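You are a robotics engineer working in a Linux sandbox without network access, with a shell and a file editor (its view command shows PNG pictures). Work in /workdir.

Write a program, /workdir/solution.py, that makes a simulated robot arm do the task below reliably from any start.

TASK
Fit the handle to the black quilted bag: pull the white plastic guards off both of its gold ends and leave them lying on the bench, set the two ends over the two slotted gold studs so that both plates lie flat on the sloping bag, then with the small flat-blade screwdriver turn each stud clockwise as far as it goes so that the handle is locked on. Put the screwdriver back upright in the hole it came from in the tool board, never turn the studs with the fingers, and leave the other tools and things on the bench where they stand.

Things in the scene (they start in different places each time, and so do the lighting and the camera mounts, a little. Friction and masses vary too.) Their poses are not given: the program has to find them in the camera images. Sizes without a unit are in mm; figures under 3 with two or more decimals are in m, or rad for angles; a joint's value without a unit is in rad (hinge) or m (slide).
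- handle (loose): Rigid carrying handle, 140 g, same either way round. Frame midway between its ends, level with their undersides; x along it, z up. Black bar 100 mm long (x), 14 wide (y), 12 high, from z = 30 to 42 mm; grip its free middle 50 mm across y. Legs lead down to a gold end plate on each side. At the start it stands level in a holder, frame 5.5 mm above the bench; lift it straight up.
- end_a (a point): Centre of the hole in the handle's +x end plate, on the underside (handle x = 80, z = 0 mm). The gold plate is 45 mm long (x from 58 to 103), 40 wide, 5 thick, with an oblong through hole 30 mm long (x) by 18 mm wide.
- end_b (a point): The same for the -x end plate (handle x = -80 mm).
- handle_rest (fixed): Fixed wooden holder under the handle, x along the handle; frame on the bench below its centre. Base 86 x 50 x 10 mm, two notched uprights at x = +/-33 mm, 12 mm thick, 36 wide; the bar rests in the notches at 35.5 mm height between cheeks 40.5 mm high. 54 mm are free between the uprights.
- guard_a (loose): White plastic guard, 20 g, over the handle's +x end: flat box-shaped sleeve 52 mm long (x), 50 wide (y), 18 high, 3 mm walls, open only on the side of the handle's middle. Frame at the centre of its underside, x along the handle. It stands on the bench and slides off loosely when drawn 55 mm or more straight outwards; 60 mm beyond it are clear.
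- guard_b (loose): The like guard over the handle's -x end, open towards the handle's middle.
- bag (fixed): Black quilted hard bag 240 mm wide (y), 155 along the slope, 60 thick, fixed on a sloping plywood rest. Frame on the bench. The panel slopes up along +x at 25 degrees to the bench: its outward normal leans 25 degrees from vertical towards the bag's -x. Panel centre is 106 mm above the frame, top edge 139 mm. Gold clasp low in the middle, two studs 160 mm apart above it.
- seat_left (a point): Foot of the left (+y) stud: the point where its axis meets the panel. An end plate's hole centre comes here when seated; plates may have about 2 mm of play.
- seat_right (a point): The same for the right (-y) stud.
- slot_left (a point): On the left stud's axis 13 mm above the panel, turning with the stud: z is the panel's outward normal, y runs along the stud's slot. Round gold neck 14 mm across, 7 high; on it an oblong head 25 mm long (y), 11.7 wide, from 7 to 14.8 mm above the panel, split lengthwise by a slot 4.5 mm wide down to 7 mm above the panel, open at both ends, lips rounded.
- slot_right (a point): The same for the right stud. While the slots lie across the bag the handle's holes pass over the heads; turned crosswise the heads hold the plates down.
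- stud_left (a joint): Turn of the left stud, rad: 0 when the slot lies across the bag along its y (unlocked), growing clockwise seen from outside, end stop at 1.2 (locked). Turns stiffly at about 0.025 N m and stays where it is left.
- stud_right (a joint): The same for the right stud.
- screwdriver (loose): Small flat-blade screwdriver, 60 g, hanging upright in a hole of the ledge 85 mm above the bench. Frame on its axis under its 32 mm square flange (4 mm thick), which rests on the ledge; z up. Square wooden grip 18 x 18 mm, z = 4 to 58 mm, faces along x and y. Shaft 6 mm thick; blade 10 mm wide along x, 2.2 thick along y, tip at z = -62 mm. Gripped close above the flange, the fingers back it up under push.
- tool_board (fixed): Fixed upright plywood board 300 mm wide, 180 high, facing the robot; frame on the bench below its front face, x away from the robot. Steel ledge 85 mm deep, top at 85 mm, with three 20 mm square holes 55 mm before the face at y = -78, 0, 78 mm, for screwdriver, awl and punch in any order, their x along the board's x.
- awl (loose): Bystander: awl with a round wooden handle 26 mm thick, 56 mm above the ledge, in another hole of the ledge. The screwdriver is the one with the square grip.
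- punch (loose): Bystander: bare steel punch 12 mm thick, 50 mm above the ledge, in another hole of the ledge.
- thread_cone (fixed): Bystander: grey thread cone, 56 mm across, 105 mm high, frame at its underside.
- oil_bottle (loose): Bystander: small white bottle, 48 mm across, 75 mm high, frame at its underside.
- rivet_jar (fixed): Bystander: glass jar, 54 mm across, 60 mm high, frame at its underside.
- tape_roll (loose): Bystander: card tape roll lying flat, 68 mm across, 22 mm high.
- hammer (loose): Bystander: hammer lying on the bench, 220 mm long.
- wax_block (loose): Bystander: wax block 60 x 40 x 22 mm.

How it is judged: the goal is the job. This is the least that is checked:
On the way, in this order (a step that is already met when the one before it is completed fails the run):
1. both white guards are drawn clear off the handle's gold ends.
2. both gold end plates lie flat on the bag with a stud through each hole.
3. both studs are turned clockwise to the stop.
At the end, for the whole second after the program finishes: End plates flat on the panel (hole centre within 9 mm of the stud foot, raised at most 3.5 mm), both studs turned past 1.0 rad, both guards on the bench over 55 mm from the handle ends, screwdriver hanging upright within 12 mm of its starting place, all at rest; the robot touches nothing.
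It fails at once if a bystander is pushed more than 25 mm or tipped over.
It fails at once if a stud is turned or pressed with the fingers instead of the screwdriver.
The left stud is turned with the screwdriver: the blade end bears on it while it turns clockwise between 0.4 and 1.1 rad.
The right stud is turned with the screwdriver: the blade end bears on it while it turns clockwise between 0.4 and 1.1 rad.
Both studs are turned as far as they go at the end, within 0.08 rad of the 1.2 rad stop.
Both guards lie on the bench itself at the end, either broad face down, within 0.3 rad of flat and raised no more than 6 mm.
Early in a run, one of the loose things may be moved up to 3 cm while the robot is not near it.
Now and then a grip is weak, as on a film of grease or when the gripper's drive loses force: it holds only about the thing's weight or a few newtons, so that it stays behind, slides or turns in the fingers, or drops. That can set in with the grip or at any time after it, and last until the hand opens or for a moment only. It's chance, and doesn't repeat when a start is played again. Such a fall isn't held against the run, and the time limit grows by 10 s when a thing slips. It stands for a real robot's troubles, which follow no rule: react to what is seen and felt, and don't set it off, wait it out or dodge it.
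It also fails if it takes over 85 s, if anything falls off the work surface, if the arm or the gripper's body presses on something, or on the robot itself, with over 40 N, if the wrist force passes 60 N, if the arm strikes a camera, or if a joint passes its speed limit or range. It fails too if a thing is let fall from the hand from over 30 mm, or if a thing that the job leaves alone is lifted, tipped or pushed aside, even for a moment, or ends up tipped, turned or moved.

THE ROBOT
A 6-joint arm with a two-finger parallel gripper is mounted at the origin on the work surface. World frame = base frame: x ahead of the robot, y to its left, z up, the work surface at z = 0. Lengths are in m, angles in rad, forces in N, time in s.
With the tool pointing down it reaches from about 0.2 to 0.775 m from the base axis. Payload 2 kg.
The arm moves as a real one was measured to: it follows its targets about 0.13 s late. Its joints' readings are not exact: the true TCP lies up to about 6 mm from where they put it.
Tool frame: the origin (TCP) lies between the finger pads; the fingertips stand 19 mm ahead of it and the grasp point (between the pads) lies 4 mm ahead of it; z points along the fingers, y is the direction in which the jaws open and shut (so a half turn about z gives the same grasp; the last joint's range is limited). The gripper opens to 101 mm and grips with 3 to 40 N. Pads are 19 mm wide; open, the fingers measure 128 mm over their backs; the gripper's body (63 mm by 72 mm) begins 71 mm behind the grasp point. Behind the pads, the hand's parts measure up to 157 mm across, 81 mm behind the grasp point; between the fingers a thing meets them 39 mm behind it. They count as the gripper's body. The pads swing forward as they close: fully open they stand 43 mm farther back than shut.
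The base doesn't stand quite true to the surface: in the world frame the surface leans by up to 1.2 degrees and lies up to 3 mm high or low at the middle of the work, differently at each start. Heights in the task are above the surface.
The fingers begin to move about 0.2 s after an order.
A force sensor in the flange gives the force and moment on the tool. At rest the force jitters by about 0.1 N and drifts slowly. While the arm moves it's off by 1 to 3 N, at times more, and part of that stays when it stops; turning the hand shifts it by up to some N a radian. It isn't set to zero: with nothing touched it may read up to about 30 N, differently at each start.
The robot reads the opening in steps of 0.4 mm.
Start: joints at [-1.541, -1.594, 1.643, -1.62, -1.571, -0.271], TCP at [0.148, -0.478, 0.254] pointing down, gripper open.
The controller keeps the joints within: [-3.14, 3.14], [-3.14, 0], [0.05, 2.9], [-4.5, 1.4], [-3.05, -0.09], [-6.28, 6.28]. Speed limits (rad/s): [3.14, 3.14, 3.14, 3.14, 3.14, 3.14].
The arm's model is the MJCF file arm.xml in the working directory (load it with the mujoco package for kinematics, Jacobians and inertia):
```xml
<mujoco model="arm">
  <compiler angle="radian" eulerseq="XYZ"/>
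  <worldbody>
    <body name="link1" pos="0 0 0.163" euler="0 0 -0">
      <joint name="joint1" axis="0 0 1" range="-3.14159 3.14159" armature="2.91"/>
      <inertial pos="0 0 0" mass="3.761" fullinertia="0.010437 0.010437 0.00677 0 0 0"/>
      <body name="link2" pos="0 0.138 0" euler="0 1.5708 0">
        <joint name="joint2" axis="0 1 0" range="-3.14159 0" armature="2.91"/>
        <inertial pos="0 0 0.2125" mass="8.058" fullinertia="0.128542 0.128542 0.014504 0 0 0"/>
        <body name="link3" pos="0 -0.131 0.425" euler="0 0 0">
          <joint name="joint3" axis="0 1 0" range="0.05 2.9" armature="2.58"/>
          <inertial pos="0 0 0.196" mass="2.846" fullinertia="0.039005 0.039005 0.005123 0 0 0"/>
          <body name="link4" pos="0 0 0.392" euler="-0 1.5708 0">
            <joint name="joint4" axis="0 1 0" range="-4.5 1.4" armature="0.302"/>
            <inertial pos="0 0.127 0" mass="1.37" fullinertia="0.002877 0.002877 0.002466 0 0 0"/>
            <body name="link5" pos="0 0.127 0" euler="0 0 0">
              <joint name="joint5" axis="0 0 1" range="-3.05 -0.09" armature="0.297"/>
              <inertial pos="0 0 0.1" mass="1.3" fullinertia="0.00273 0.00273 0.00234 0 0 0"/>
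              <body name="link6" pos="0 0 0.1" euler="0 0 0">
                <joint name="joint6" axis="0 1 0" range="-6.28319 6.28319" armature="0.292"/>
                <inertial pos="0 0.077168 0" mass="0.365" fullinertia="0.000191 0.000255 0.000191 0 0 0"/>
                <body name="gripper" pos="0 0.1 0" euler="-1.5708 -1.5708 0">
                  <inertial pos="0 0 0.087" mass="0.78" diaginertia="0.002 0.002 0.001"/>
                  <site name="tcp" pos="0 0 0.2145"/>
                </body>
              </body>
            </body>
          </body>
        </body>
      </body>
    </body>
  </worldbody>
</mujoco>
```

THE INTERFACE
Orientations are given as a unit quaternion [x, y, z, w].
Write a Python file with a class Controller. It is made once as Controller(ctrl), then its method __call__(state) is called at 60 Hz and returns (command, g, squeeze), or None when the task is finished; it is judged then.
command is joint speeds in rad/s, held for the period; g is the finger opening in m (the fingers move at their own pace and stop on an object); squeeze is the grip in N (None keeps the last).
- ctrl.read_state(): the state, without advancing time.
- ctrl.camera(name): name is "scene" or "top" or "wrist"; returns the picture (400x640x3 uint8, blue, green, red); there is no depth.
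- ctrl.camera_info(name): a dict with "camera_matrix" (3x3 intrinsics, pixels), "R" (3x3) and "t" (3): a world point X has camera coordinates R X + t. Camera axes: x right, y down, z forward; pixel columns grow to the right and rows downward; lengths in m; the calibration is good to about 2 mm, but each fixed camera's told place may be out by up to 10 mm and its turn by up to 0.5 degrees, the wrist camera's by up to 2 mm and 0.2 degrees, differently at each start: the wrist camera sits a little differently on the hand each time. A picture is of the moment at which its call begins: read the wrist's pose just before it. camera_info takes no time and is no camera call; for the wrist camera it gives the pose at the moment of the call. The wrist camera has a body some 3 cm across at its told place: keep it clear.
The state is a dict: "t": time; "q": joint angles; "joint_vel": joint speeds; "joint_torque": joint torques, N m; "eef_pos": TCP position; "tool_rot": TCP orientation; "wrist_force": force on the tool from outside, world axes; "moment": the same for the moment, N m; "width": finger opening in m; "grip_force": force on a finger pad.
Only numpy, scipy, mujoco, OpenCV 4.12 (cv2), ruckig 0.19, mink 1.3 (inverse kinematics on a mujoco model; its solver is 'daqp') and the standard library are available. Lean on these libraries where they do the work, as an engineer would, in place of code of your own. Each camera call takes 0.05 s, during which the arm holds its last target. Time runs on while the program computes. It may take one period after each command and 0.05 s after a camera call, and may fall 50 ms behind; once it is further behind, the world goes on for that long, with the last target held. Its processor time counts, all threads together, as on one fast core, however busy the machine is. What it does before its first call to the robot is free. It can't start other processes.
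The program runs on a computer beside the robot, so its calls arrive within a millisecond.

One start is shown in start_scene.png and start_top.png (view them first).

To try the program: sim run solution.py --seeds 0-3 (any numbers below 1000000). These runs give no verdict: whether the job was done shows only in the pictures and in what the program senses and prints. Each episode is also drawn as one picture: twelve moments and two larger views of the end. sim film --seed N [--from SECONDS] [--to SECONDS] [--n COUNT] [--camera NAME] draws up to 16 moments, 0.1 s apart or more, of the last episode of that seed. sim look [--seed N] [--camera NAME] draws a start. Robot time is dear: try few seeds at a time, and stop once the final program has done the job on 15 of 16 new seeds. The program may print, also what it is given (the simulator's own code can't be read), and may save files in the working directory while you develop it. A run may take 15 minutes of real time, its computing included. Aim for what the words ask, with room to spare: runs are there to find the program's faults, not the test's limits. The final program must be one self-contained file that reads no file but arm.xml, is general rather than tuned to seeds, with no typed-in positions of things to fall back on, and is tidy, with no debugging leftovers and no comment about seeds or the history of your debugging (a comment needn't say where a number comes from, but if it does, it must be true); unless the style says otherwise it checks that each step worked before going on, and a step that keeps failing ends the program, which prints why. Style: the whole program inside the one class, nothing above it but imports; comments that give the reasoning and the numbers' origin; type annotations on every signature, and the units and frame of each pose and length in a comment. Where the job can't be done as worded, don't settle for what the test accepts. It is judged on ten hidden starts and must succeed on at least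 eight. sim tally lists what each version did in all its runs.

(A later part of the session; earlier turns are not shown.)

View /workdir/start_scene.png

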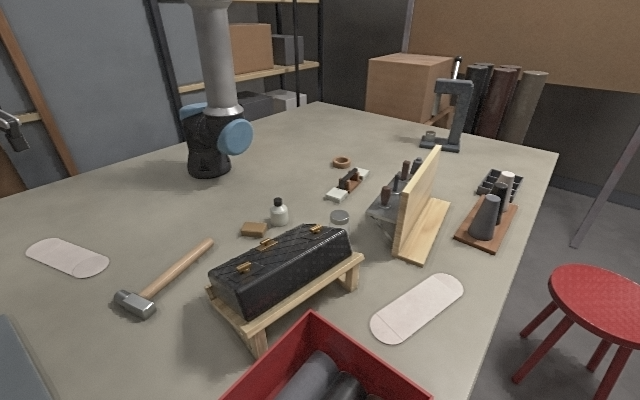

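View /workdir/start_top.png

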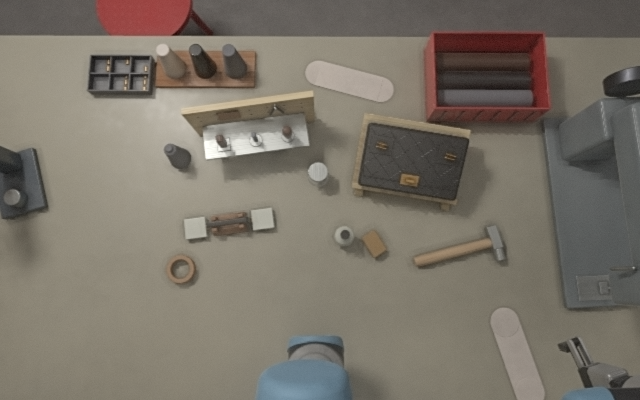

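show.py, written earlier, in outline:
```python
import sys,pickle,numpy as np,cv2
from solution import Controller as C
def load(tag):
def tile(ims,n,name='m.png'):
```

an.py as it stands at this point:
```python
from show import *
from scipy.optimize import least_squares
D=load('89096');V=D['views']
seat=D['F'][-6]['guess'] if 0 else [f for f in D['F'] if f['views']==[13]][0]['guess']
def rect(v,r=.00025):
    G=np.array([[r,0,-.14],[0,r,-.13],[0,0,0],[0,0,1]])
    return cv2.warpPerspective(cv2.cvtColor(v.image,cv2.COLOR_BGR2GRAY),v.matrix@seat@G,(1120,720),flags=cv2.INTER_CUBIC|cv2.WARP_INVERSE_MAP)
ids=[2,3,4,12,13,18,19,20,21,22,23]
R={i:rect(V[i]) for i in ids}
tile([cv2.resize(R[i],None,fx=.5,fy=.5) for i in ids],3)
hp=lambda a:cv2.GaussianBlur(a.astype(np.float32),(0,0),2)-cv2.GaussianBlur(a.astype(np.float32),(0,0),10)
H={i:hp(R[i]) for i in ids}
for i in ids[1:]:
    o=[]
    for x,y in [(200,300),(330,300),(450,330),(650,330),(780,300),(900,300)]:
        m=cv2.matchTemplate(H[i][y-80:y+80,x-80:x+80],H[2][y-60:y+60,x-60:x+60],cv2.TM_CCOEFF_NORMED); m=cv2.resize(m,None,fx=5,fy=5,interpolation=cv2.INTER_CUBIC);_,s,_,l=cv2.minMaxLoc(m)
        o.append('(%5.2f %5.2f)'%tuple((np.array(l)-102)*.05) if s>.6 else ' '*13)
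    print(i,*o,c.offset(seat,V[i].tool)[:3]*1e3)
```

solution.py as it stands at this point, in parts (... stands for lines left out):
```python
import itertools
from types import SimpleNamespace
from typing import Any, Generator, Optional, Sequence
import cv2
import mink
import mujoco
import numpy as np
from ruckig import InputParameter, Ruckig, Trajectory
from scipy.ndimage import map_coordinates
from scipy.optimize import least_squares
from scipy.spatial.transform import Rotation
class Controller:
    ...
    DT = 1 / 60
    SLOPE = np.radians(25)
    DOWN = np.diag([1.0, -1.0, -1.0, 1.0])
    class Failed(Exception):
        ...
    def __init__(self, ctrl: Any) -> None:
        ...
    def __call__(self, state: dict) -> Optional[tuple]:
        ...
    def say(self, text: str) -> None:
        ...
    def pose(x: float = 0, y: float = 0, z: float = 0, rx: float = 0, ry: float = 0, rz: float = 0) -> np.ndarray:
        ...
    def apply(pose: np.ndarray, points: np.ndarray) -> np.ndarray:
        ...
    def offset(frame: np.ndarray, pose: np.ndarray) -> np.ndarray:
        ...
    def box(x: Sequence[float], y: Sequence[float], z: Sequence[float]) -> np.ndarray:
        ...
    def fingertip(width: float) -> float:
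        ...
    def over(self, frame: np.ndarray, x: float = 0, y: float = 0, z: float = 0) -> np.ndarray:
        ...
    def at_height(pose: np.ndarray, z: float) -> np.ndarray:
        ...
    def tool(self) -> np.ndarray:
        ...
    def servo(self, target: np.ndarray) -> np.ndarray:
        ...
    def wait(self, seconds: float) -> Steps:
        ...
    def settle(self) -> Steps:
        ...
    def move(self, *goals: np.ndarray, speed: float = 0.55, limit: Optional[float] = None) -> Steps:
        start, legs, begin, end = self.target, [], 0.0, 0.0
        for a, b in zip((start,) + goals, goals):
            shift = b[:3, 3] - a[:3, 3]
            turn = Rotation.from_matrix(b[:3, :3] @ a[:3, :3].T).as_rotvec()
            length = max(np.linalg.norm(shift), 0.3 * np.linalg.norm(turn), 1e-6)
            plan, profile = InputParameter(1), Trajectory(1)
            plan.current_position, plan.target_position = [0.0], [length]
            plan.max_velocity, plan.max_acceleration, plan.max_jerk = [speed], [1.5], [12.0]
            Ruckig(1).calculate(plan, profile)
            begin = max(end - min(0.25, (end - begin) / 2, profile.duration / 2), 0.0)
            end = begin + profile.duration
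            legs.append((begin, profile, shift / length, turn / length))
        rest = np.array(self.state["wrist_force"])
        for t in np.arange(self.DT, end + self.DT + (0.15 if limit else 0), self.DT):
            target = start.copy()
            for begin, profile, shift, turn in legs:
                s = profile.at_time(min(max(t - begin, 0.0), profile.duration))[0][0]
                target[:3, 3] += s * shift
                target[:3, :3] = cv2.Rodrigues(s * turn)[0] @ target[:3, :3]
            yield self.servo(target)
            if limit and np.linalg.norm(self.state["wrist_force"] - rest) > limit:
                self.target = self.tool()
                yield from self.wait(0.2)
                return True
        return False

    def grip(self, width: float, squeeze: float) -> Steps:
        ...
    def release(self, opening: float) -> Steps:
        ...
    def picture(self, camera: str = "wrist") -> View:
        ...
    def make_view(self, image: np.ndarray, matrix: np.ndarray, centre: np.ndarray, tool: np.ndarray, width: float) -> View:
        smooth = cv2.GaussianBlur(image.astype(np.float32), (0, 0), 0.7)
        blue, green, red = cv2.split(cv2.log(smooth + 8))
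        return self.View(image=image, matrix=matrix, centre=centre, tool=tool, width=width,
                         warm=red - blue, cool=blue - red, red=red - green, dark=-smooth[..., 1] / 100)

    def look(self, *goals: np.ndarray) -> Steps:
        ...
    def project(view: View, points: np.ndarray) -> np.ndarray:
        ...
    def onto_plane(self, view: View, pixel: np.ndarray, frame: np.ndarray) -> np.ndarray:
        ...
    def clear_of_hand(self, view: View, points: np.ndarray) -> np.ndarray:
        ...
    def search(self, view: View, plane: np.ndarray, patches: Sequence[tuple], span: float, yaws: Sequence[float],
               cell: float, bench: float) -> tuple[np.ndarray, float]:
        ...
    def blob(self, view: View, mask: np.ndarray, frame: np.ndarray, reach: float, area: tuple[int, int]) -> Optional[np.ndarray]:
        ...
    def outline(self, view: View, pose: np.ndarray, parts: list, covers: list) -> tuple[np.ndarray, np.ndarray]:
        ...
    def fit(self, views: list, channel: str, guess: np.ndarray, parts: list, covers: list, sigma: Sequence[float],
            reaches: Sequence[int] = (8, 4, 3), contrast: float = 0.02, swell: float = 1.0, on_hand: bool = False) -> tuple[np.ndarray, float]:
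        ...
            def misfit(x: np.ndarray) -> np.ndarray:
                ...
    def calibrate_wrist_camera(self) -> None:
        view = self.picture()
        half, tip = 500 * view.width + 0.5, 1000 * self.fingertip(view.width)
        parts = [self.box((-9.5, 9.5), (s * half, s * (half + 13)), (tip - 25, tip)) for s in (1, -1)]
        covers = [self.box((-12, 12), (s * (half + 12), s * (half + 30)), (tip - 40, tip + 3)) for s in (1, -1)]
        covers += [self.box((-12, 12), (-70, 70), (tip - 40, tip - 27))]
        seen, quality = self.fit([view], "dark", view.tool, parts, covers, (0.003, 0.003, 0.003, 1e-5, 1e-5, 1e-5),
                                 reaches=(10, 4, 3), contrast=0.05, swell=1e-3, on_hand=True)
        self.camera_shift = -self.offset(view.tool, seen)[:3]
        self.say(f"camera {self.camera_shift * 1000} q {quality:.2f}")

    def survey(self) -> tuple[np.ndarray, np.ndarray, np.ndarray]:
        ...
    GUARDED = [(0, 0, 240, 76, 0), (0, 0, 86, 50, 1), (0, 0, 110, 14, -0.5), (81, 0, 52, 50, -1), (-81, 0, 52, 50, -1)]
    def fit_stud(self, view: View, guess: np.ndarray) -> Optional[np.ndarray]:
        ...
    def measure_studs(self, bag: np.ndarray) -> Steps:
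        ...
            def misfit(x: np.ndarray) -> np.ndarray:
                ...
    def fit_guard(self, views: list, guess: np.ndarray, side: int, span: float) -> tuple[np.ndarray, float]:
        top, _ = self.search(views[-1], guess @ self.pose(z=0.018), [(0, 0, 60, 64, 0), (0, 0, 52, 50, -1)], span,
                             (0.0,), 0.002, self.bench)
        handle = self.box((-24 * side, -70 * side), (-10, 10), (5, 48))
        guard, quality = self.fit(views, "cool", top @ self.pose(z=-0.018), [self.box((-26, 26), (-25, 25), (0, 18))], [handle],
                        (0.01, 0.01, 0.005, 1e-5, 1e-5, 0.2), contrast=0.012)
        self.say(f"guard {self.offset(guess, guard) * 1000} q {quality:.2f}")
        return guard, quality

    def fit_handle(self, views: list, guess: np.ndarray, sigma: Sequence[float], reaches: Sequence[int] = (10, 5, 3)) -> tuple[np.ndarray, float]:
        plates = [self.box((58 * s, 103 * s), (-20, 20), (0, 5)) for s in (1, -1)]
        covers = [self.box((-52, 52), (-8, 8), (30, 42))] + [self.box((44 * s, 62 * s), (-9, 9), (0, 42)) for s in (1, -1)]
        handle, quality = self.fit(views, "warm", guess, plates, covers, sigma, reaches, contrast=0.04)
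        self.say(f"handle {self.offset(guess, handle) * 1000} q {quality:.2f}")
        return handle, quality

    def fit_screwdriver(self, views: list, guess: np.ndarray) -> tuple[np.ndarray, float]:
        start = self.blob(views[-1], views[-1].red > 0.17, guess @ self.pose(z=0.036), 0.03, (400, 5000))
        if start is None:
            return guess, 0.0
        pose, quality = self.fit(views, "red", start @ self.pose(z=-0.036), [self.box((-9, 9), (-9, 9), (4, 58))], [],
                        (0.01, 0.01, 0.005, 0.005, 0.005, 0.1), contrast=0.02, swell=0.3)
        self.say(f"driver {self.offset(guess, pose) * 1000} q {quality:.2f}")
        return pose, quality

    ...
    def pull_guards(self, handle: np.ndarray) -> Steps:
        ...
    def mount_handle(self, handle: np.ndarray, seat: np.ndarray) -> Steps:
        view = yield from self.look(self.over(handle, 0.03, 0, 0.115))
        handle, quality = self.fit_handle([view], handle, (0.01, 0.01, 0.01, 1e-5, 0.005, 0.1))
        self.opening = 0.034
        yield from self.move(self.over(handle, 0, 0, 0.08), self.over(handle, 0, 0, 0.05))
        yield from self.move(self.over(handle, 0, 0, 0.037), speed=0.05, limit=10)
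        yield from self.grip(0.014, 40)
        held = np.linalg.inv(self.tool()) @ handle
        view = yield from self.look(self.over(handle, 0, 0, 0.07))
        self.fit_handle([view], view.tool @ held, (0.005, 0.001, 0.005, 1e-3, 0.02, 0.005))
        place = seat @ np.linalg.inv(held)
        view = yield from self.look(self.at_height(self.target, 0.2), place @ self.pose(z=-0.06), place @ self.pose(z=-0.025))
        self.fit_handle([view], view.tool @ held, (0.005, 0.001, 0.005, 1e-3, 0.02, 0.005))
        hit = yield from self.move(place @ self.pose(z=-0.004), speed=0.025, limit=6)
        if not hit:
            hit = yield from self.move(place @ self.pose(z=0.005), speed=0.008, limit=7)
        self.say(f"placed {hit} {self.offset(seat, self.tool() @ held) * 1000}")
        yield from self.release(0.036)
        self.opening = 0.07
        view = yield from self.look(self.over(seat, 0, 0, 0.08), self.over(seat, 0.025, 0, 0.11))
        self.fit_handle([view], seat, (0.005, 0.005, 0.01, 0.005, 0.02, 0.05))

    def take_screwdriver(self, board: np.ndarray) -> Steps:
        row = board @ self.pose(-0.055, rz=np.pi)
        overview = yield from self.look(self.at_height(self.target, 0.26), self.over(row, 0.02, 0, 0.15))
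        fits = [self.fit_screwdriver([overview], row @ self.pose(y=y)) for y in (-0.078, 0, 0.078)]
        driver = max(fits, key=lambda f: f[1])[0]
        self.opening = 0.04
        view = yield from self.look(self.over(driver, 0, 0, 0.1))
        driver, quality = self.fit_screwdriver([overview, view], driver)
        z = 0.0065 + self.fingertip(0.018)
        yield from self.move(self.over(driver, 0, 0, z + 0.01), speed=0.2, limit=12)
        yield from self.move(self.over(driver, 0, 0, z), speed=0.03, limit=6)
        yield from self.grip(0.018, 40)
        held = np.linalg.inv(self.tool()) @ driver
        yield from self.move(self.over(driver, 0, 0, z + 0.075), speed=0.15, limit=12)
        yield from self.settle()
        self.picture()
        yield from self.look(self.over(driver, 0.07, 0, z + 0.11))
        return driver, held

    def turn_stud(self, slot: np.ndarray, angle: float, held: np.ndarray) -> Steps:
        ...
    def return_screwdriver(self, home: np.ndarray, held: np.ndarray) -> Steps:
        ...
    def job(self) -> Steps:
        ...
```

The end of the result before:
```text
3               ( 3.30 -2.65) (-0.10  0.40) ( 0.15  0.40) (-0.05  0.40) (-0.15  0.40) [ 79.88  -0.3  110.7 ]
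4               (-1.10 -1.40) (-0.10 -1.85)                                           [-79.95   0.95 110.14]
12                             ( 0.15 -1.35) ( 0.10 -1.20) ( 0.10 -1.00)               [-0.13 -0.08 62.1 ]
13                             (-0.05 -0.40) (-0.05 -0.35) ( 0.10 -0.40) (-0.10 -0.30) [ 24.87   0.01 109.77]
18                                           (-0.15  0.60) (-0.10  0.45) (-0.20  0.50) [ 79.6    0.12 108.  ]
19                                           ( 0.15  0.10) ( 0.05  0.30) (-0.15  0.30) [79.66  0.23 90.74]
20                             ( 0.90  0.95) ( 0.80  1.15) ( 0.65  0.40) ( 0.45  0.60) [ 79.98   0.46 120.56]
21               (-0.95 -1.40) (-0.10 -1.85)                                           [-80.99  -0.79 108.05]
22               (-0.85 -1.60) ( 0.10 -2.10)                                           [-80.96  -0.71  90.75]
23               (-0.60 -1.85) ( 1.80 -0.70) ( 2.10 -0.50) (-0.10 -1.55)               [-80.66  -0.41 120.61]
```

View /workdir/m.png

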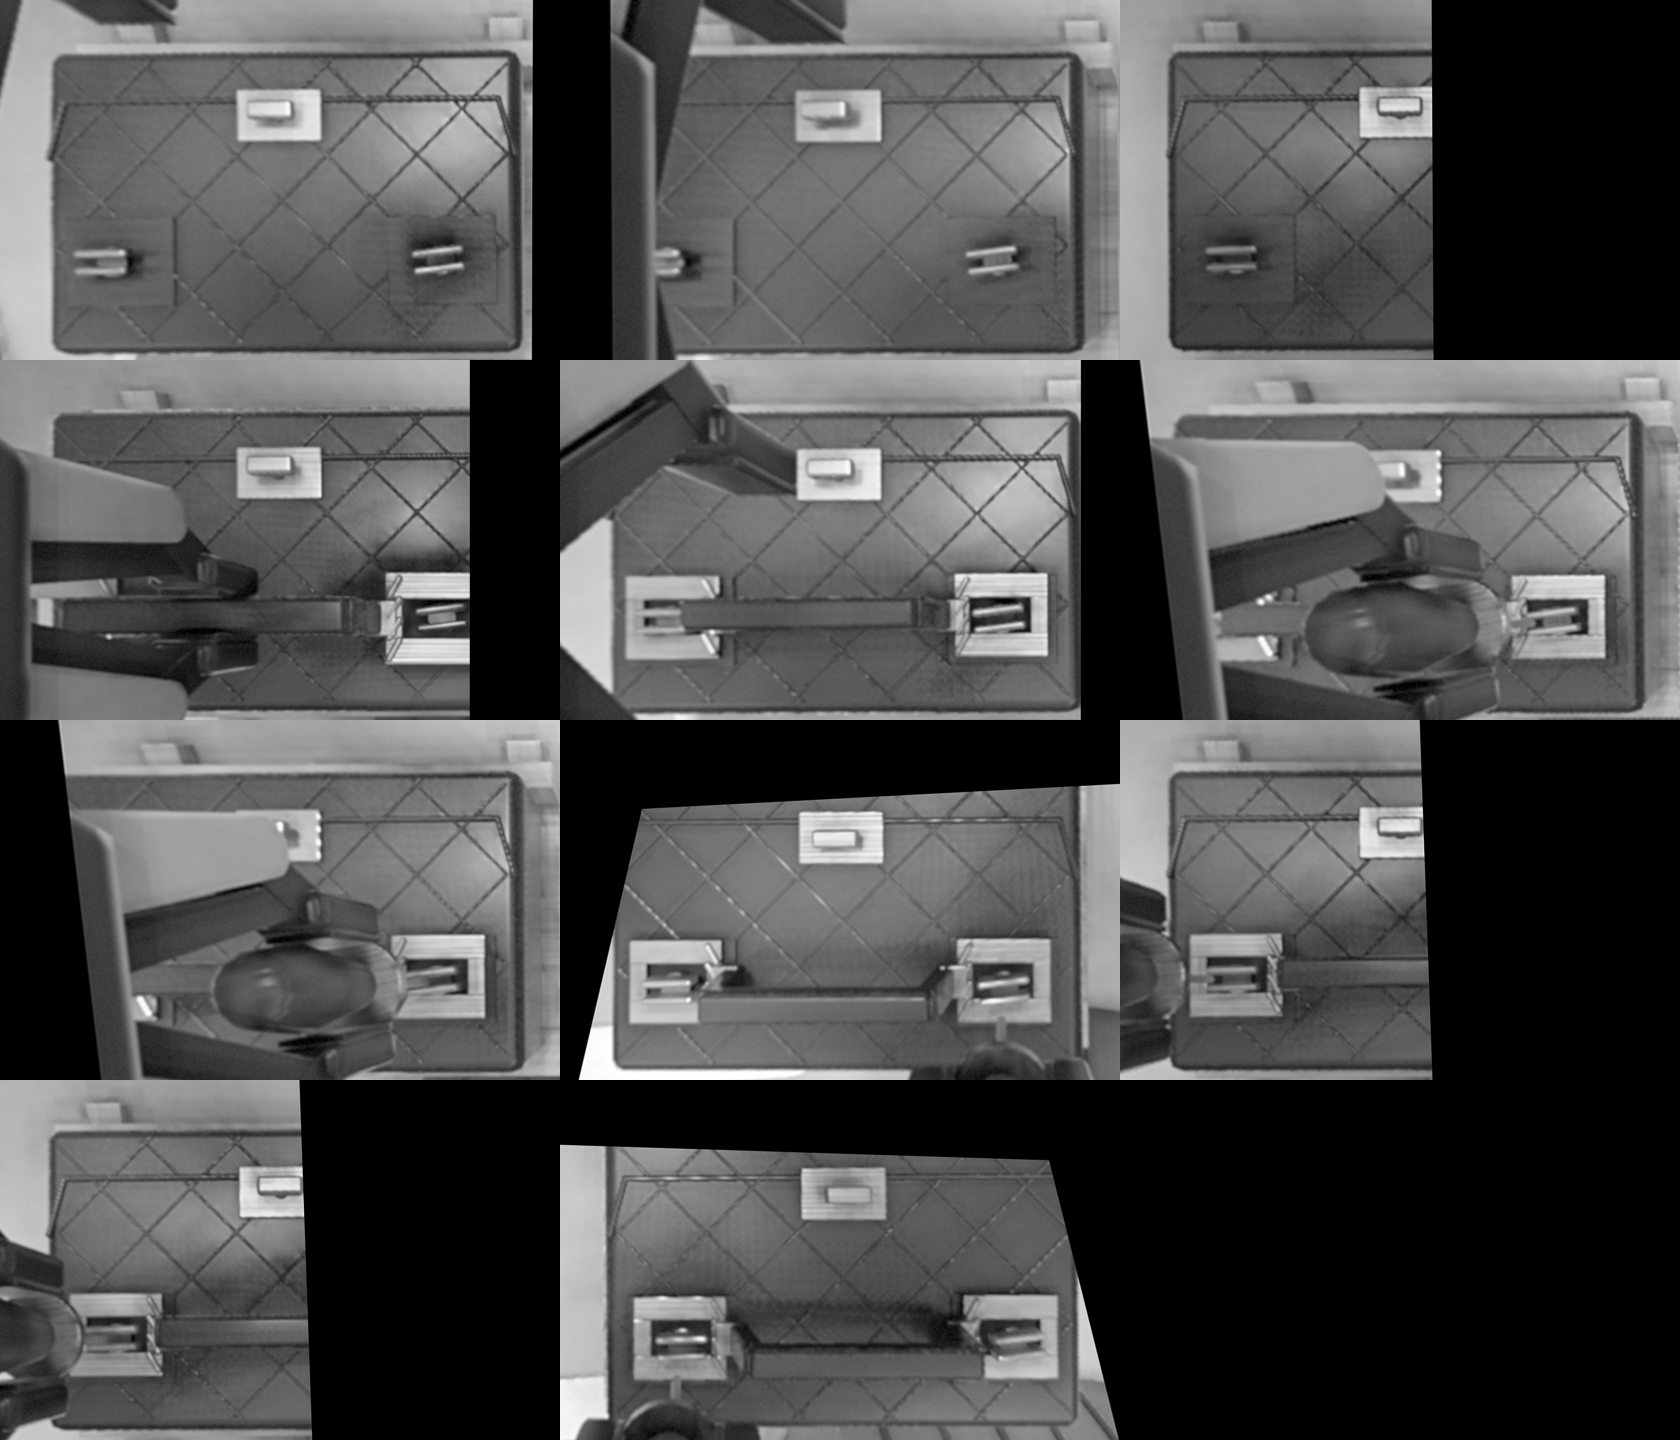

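```bash
cd /workdir; cat > an.py <<'E'
from show import *
D=load('89096');V=D['views']
g=lambda a:cv2.cvtColor(np.clip(a,0,255).astype(np.uint8),cv2.COLOR_GRAY2BGR)
ims=[]
for i,s in ((10,1),(10,-1),(11,1),(12,1),(13,1),(13,-1)):
    f=[f for f in D['F'] if f['views']==[i]][0];v=V[i]
    r=c.fit([v],f['ch'],f['guess'],f['parts'],f['covers'],*f['a'],**f['k']); print(i,c.last_fit[2])
    cx,cy=c.project(v,c.apply(f['pose'],[.08*s,0,0])).astype(int); cy=max(cy,60)
    for a in (v.image,g(60+200*v.warm)):
        im=cv2.resize(a[cy-60:cy+60,cx-60:cx+60],None,fx=4,fy=4,interpolation=cv2.INTER_CUBIC)
        P,N=c.outline(v,f['guess'],f['parts'],f['covers'])
        for u in c.project(v,c.apply(f['guess'],P)): cv2.circle(im,tuple(((u-[cx-60,cy-60]+.5)*4).astype(int).tolist()),1,(0,255,0),-1)
        for u in c.last_fit[0][0][3]: cv2.circle(im,tuple(((u-[cx-60,cy-60]+.5)*4).astype(int).tolist()),1,(0,0,255),-1)
        ims.append(im)
tile(ims,4)
E
python an.py
```

View /workdir/m.png

```text
10 0.5188899229569205
10 0.5188899229569205
11 -0.020043116020390647
12 0.4823082663878632
13 1.2906314478046215
13 1.2906314478046215
```

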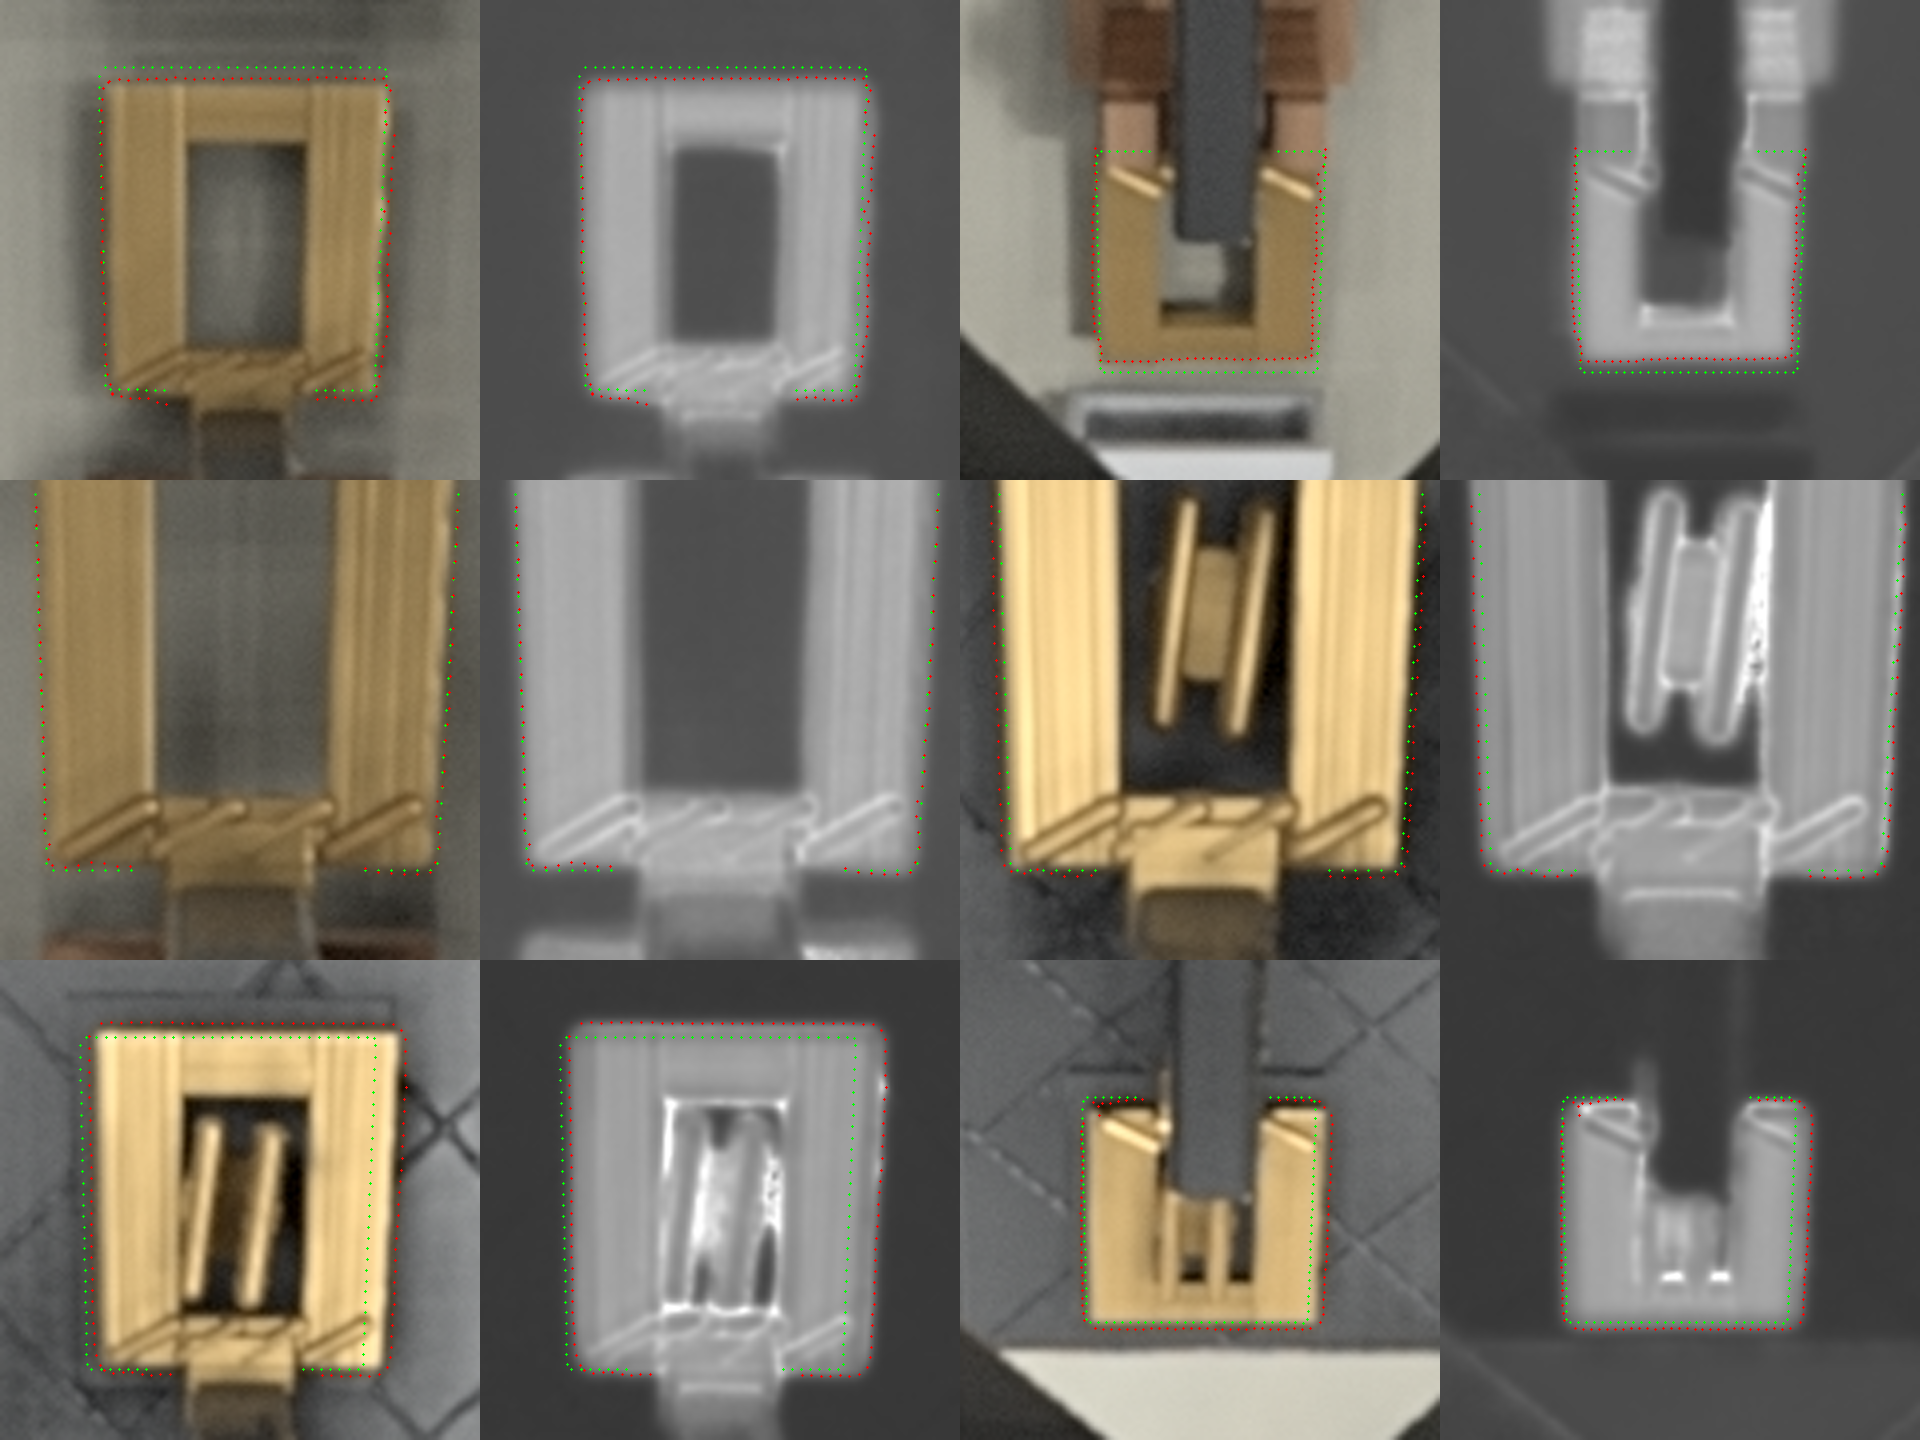

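```bash
cd /workdir; python - <<'E'
s=open('solution.py').read()
def rep(a,b):
    global s
    assert s.count(a)==1,(a,s.count(a)); s=s.replace(a,b)
rep('''        blue, green, red = cv2.split(cv2.log(smooth + 8))
''','''        blue, green, red = cv2.split(smooth + 8)
''')
rep("warm=red - blue, cool=blue - red, red=red - green, dark=-smooth[..., 1] / 100)","warm=cv2.log(red / blue), gold=red - blue, brown=red - green, white=blue, dark=-green)")
rep("contrast=0.05, swell=1e-3","contrast=5, swell=1e-3")
rep('''"cool", top @ self.pose(z=-0.018), [self.box((-26, 26), (-25, 25), (0, 18))], [handle],
                        (0.01, 0.01, 0.005, 1e-5, 1e-5, 0.2), contrast=0.012)''','''"white", top @ self.pose(z=-0.018), [self.box((-26, 26), (-25, 25), (18,))], [handle],
                        (0.01, 0.01, 0.005, 1e-5, 1e-5, 0.2), contrast=3)''')
rep("(-20, 20), (0, 5)) for s","(-20, 20), (5,)) for s")
rep('''"warm", guess, plates, covers, sigma, reaches, contrast=0.04)''','''"gold", guess, plates, covers, sigma, reaches, contrast=3, swell=0.05)''')
rep("views[-1].red > 0.17","(views[-1].brown > 0.14 * -views[-1].dark) & (views[-1].brown > 0.5 * views[-1].gold)")
rep('"red", start','"brown", start')
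rep("contrast=0.02, swell=0.3","contrast=1.2, swell=0.3")
rep("self.over(row, 0.02, 0, 0.15))\n","self.over(row, -0.01, 0, 0.15))\n")
rep("        self.opening = 0.07\n","        self.opening = 0.1\n")
rep("        self.opening = 0.04\n","        if max(f[1] for f in fits) < 0.5:\n            raise self.Failed('no screwdriver')\n        self.opening = 0.04\n")
rep("0.3 * np.linalg.norm(turn)","0.35 * np.linalg.norm(turn)")
open('solution.py','w').write(s)
E
cat > an.py <<'E'
from show import *
import glob
D=load('89096');V=D['views']
for f in D['F']:
    vs=[V[i] for i in f['views']]; print(f['views'],end=' ')
    if f['ch']=='cool': c.fit_guard(vs,f['pose'],-1 if f['views'][-1]>7 else 1,.015); print(c.last_fit[1][2,3],c.last_fit[2])
    elif len(f['covers'])==3 and f['ch']=='warm': c.fit_handle(vs,f['guess'],f['a'][0]); print(c.last_fit[1][2,3],c.last_fit[2])
    elif f['ch']=='red': c.fit_screwdriver(vs,f['pose'])
f=[f for f in D['F'] if f['views']==[10]][0]
c.fit_handle([V[7],V[9],V[10]],f['guess'],f['a'][0])
ims=[]
for f in sorted(glob.glob('d/tour*')):
    T=pickle.load(open(f,'rb'));L={}
    for v in T['log']:
        tool=np.eye(4);c.state=dict(v['st'],t=0)
        L[v['name']]=c.make_view(v['im'],v['K']@np.c_[v['R'],v['t']],-v['R'].T@v['t'],c.tool(),v['st']['width'])
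    row=T['D']@c.pose(-.055,rz=np.pi)
    for n in ('brd0','brd1','brd2'):
        print(n);v=L[n]
        for y in (-.078,0,.078): c.fit_screwdriver([v],row@c.pose(y=y))
        ims.append(np.where(((v.brown>.14*-v.dark)&(v.brown>.5*v.gold))[...,None],np.uint8([0,255,0]),v.image))
    H=T['H']
    for s,n in((1,'han2'),(-1,'han1')): c.fit_guard([L['han0'],L[n]],H@c.pose(.081*s,0,-.018),s,.025)
tile(ims,3)
E
python an.py
```

View /workdir/m.png

```text
[0] [2] [2] [3] [4] [5, 6]   0.0 s  guard [ -0.49  -0.03 -10.42   0.     0.     0.38] q 1.00
-0.005767283541929864 0.3063266849971174
[7]   0.0 s  guard [-0.67 -0.15 -3.7   0.    0.    5.22] q 0.74
-0.002819284967566077 0.03133851240966865
[5, 8]   0.0 s  guard [-0.94 -0.17 -2.57 -0.    0.   -1.84] q 0.70
-0.004148465632279734 0.09540467585637218
[9]   0.0 s  guard [ 0.18 -0.1  -0.4  -0.    0.    0.2 ] q 1.00
-0.004854805527405005 -0.13405174150118618
[10]   0.0 s  handle [ -1.61  -0.15  -3.27   0.   -15.26  -6.54] q 0.94
0.0022295980114337504 -0.14992748738757541
[11]   0.0 s  handle [-0.19  0.28 -3.2  -0.02  3.77 -2.66] q 1.00
0.03147624512393313 -0.000619033414907716
[12]   0.0 s  handle [-0.06  0.22 -1.61 -0.01  4.4  -0.72] q 1.00
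0.13675608429188382 -0.0003367421607634857
[13]   0.0 s  handle [ 1.11 -1.83  1.62  1.68 -8.98 -8.61] q 0.99
0.11639271039728522 0.4767617556710476
[14]   0.0 s  driver [  2.51  -0.2  -10.47   0.73   0.19  12.41] q 0.38
[14, 15]   0.0 s  driver [ -0.41  -0.08   0.1    0.04   0.13 -14.7 ] q 0.36
[25]   0.0 s  driver [ -13.71    0.26  -24.     10.07    0.61 -259.31] q 0.42
  0.0 s  handle [-2.47 -1.41 -7.23 -0.    9.75 15.14] q 0.50
brd0
  0.0 s  driver [-42.8  -10.84 -53.98  -0.36   0.65 -53.23] q 0.49
  0.0 s  driver [-15.11   7.96  -1.46 -35.23  -0.24  11.06] q 0.96
brd1
  0.0 s  driver [ -21.03    8.18  -17.31    6.85    0.46 -278.42] q 0.34
  0.0 s  driver [-13.93  10.31  -2.77 -22.12   3.13  61.97] q 0.96
brd2
  0.0 s  driver [ -25.09  -11.93  -18.24   -1.05    3.8  -165.31] q 0.36
  0.0 s  driver [-22.22   7.6  -14.92 -16.38   0.97 -17.4 ] q 0.86
  0.0 s  guard [-2.66 -7.5   5.76  0.   -0.    6.77] q 0.99
  0.0 s  guard [-11.2  -10.96  -1.07  -0.    -0.     3.78] q 0.71
brd0
  0.0 s  driver [-22.48  -2.62 -15.56   0.04   0.37  82.7 ] q 0.57
brd1
  0.0 s  driver [-31.88  15.33 -37.51  -0.61   9.75 137.55] q 0.29
brd2
  0.0 s  driver [ -32.84   -7.14  -35.12   12.11    0.13 -219.51] q 0.59
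  0.0 s  guard [10.06 -9.68 -5.42 -0.    0.    4.71] q 1.00
  0.0 s  guard [  2.03 -12.88  -8.49  -0.    -0.     1.48] q 0.73
brd0
  0.0 s  driver [-19.94   2.1   -0.31   1.68  -1.06 233.15] q 0.56
  0.0 s  driver [-23.79   2.11  -2.49   0.32  -0.02 -53.23] q 0.44
brd1
  0.0 s  driver [-25.19   0.86 -15.7    3.39   0.39  13.73] q 0.83
  0.0 s  driver [ -21.07    1.62   -4.41    2.06   -1.35 -135.29] q 0.54
brd2
  0.0 s  driver [-28.68  -6.45 -15.25   0.28  -0.25 -91.98] q 0.48
  0.0 s  driver [-31.54  -4.68 -21.58   3.1    1.37 382.24] q 0.38
  0.0 s  guard [ 8.52 -8.02 -3.07  0.    0.   22.62] q 1.00
  0.0 s  guard [  0.56 -14.03  -5.56   0.     0.    20.58] q 0.72
```

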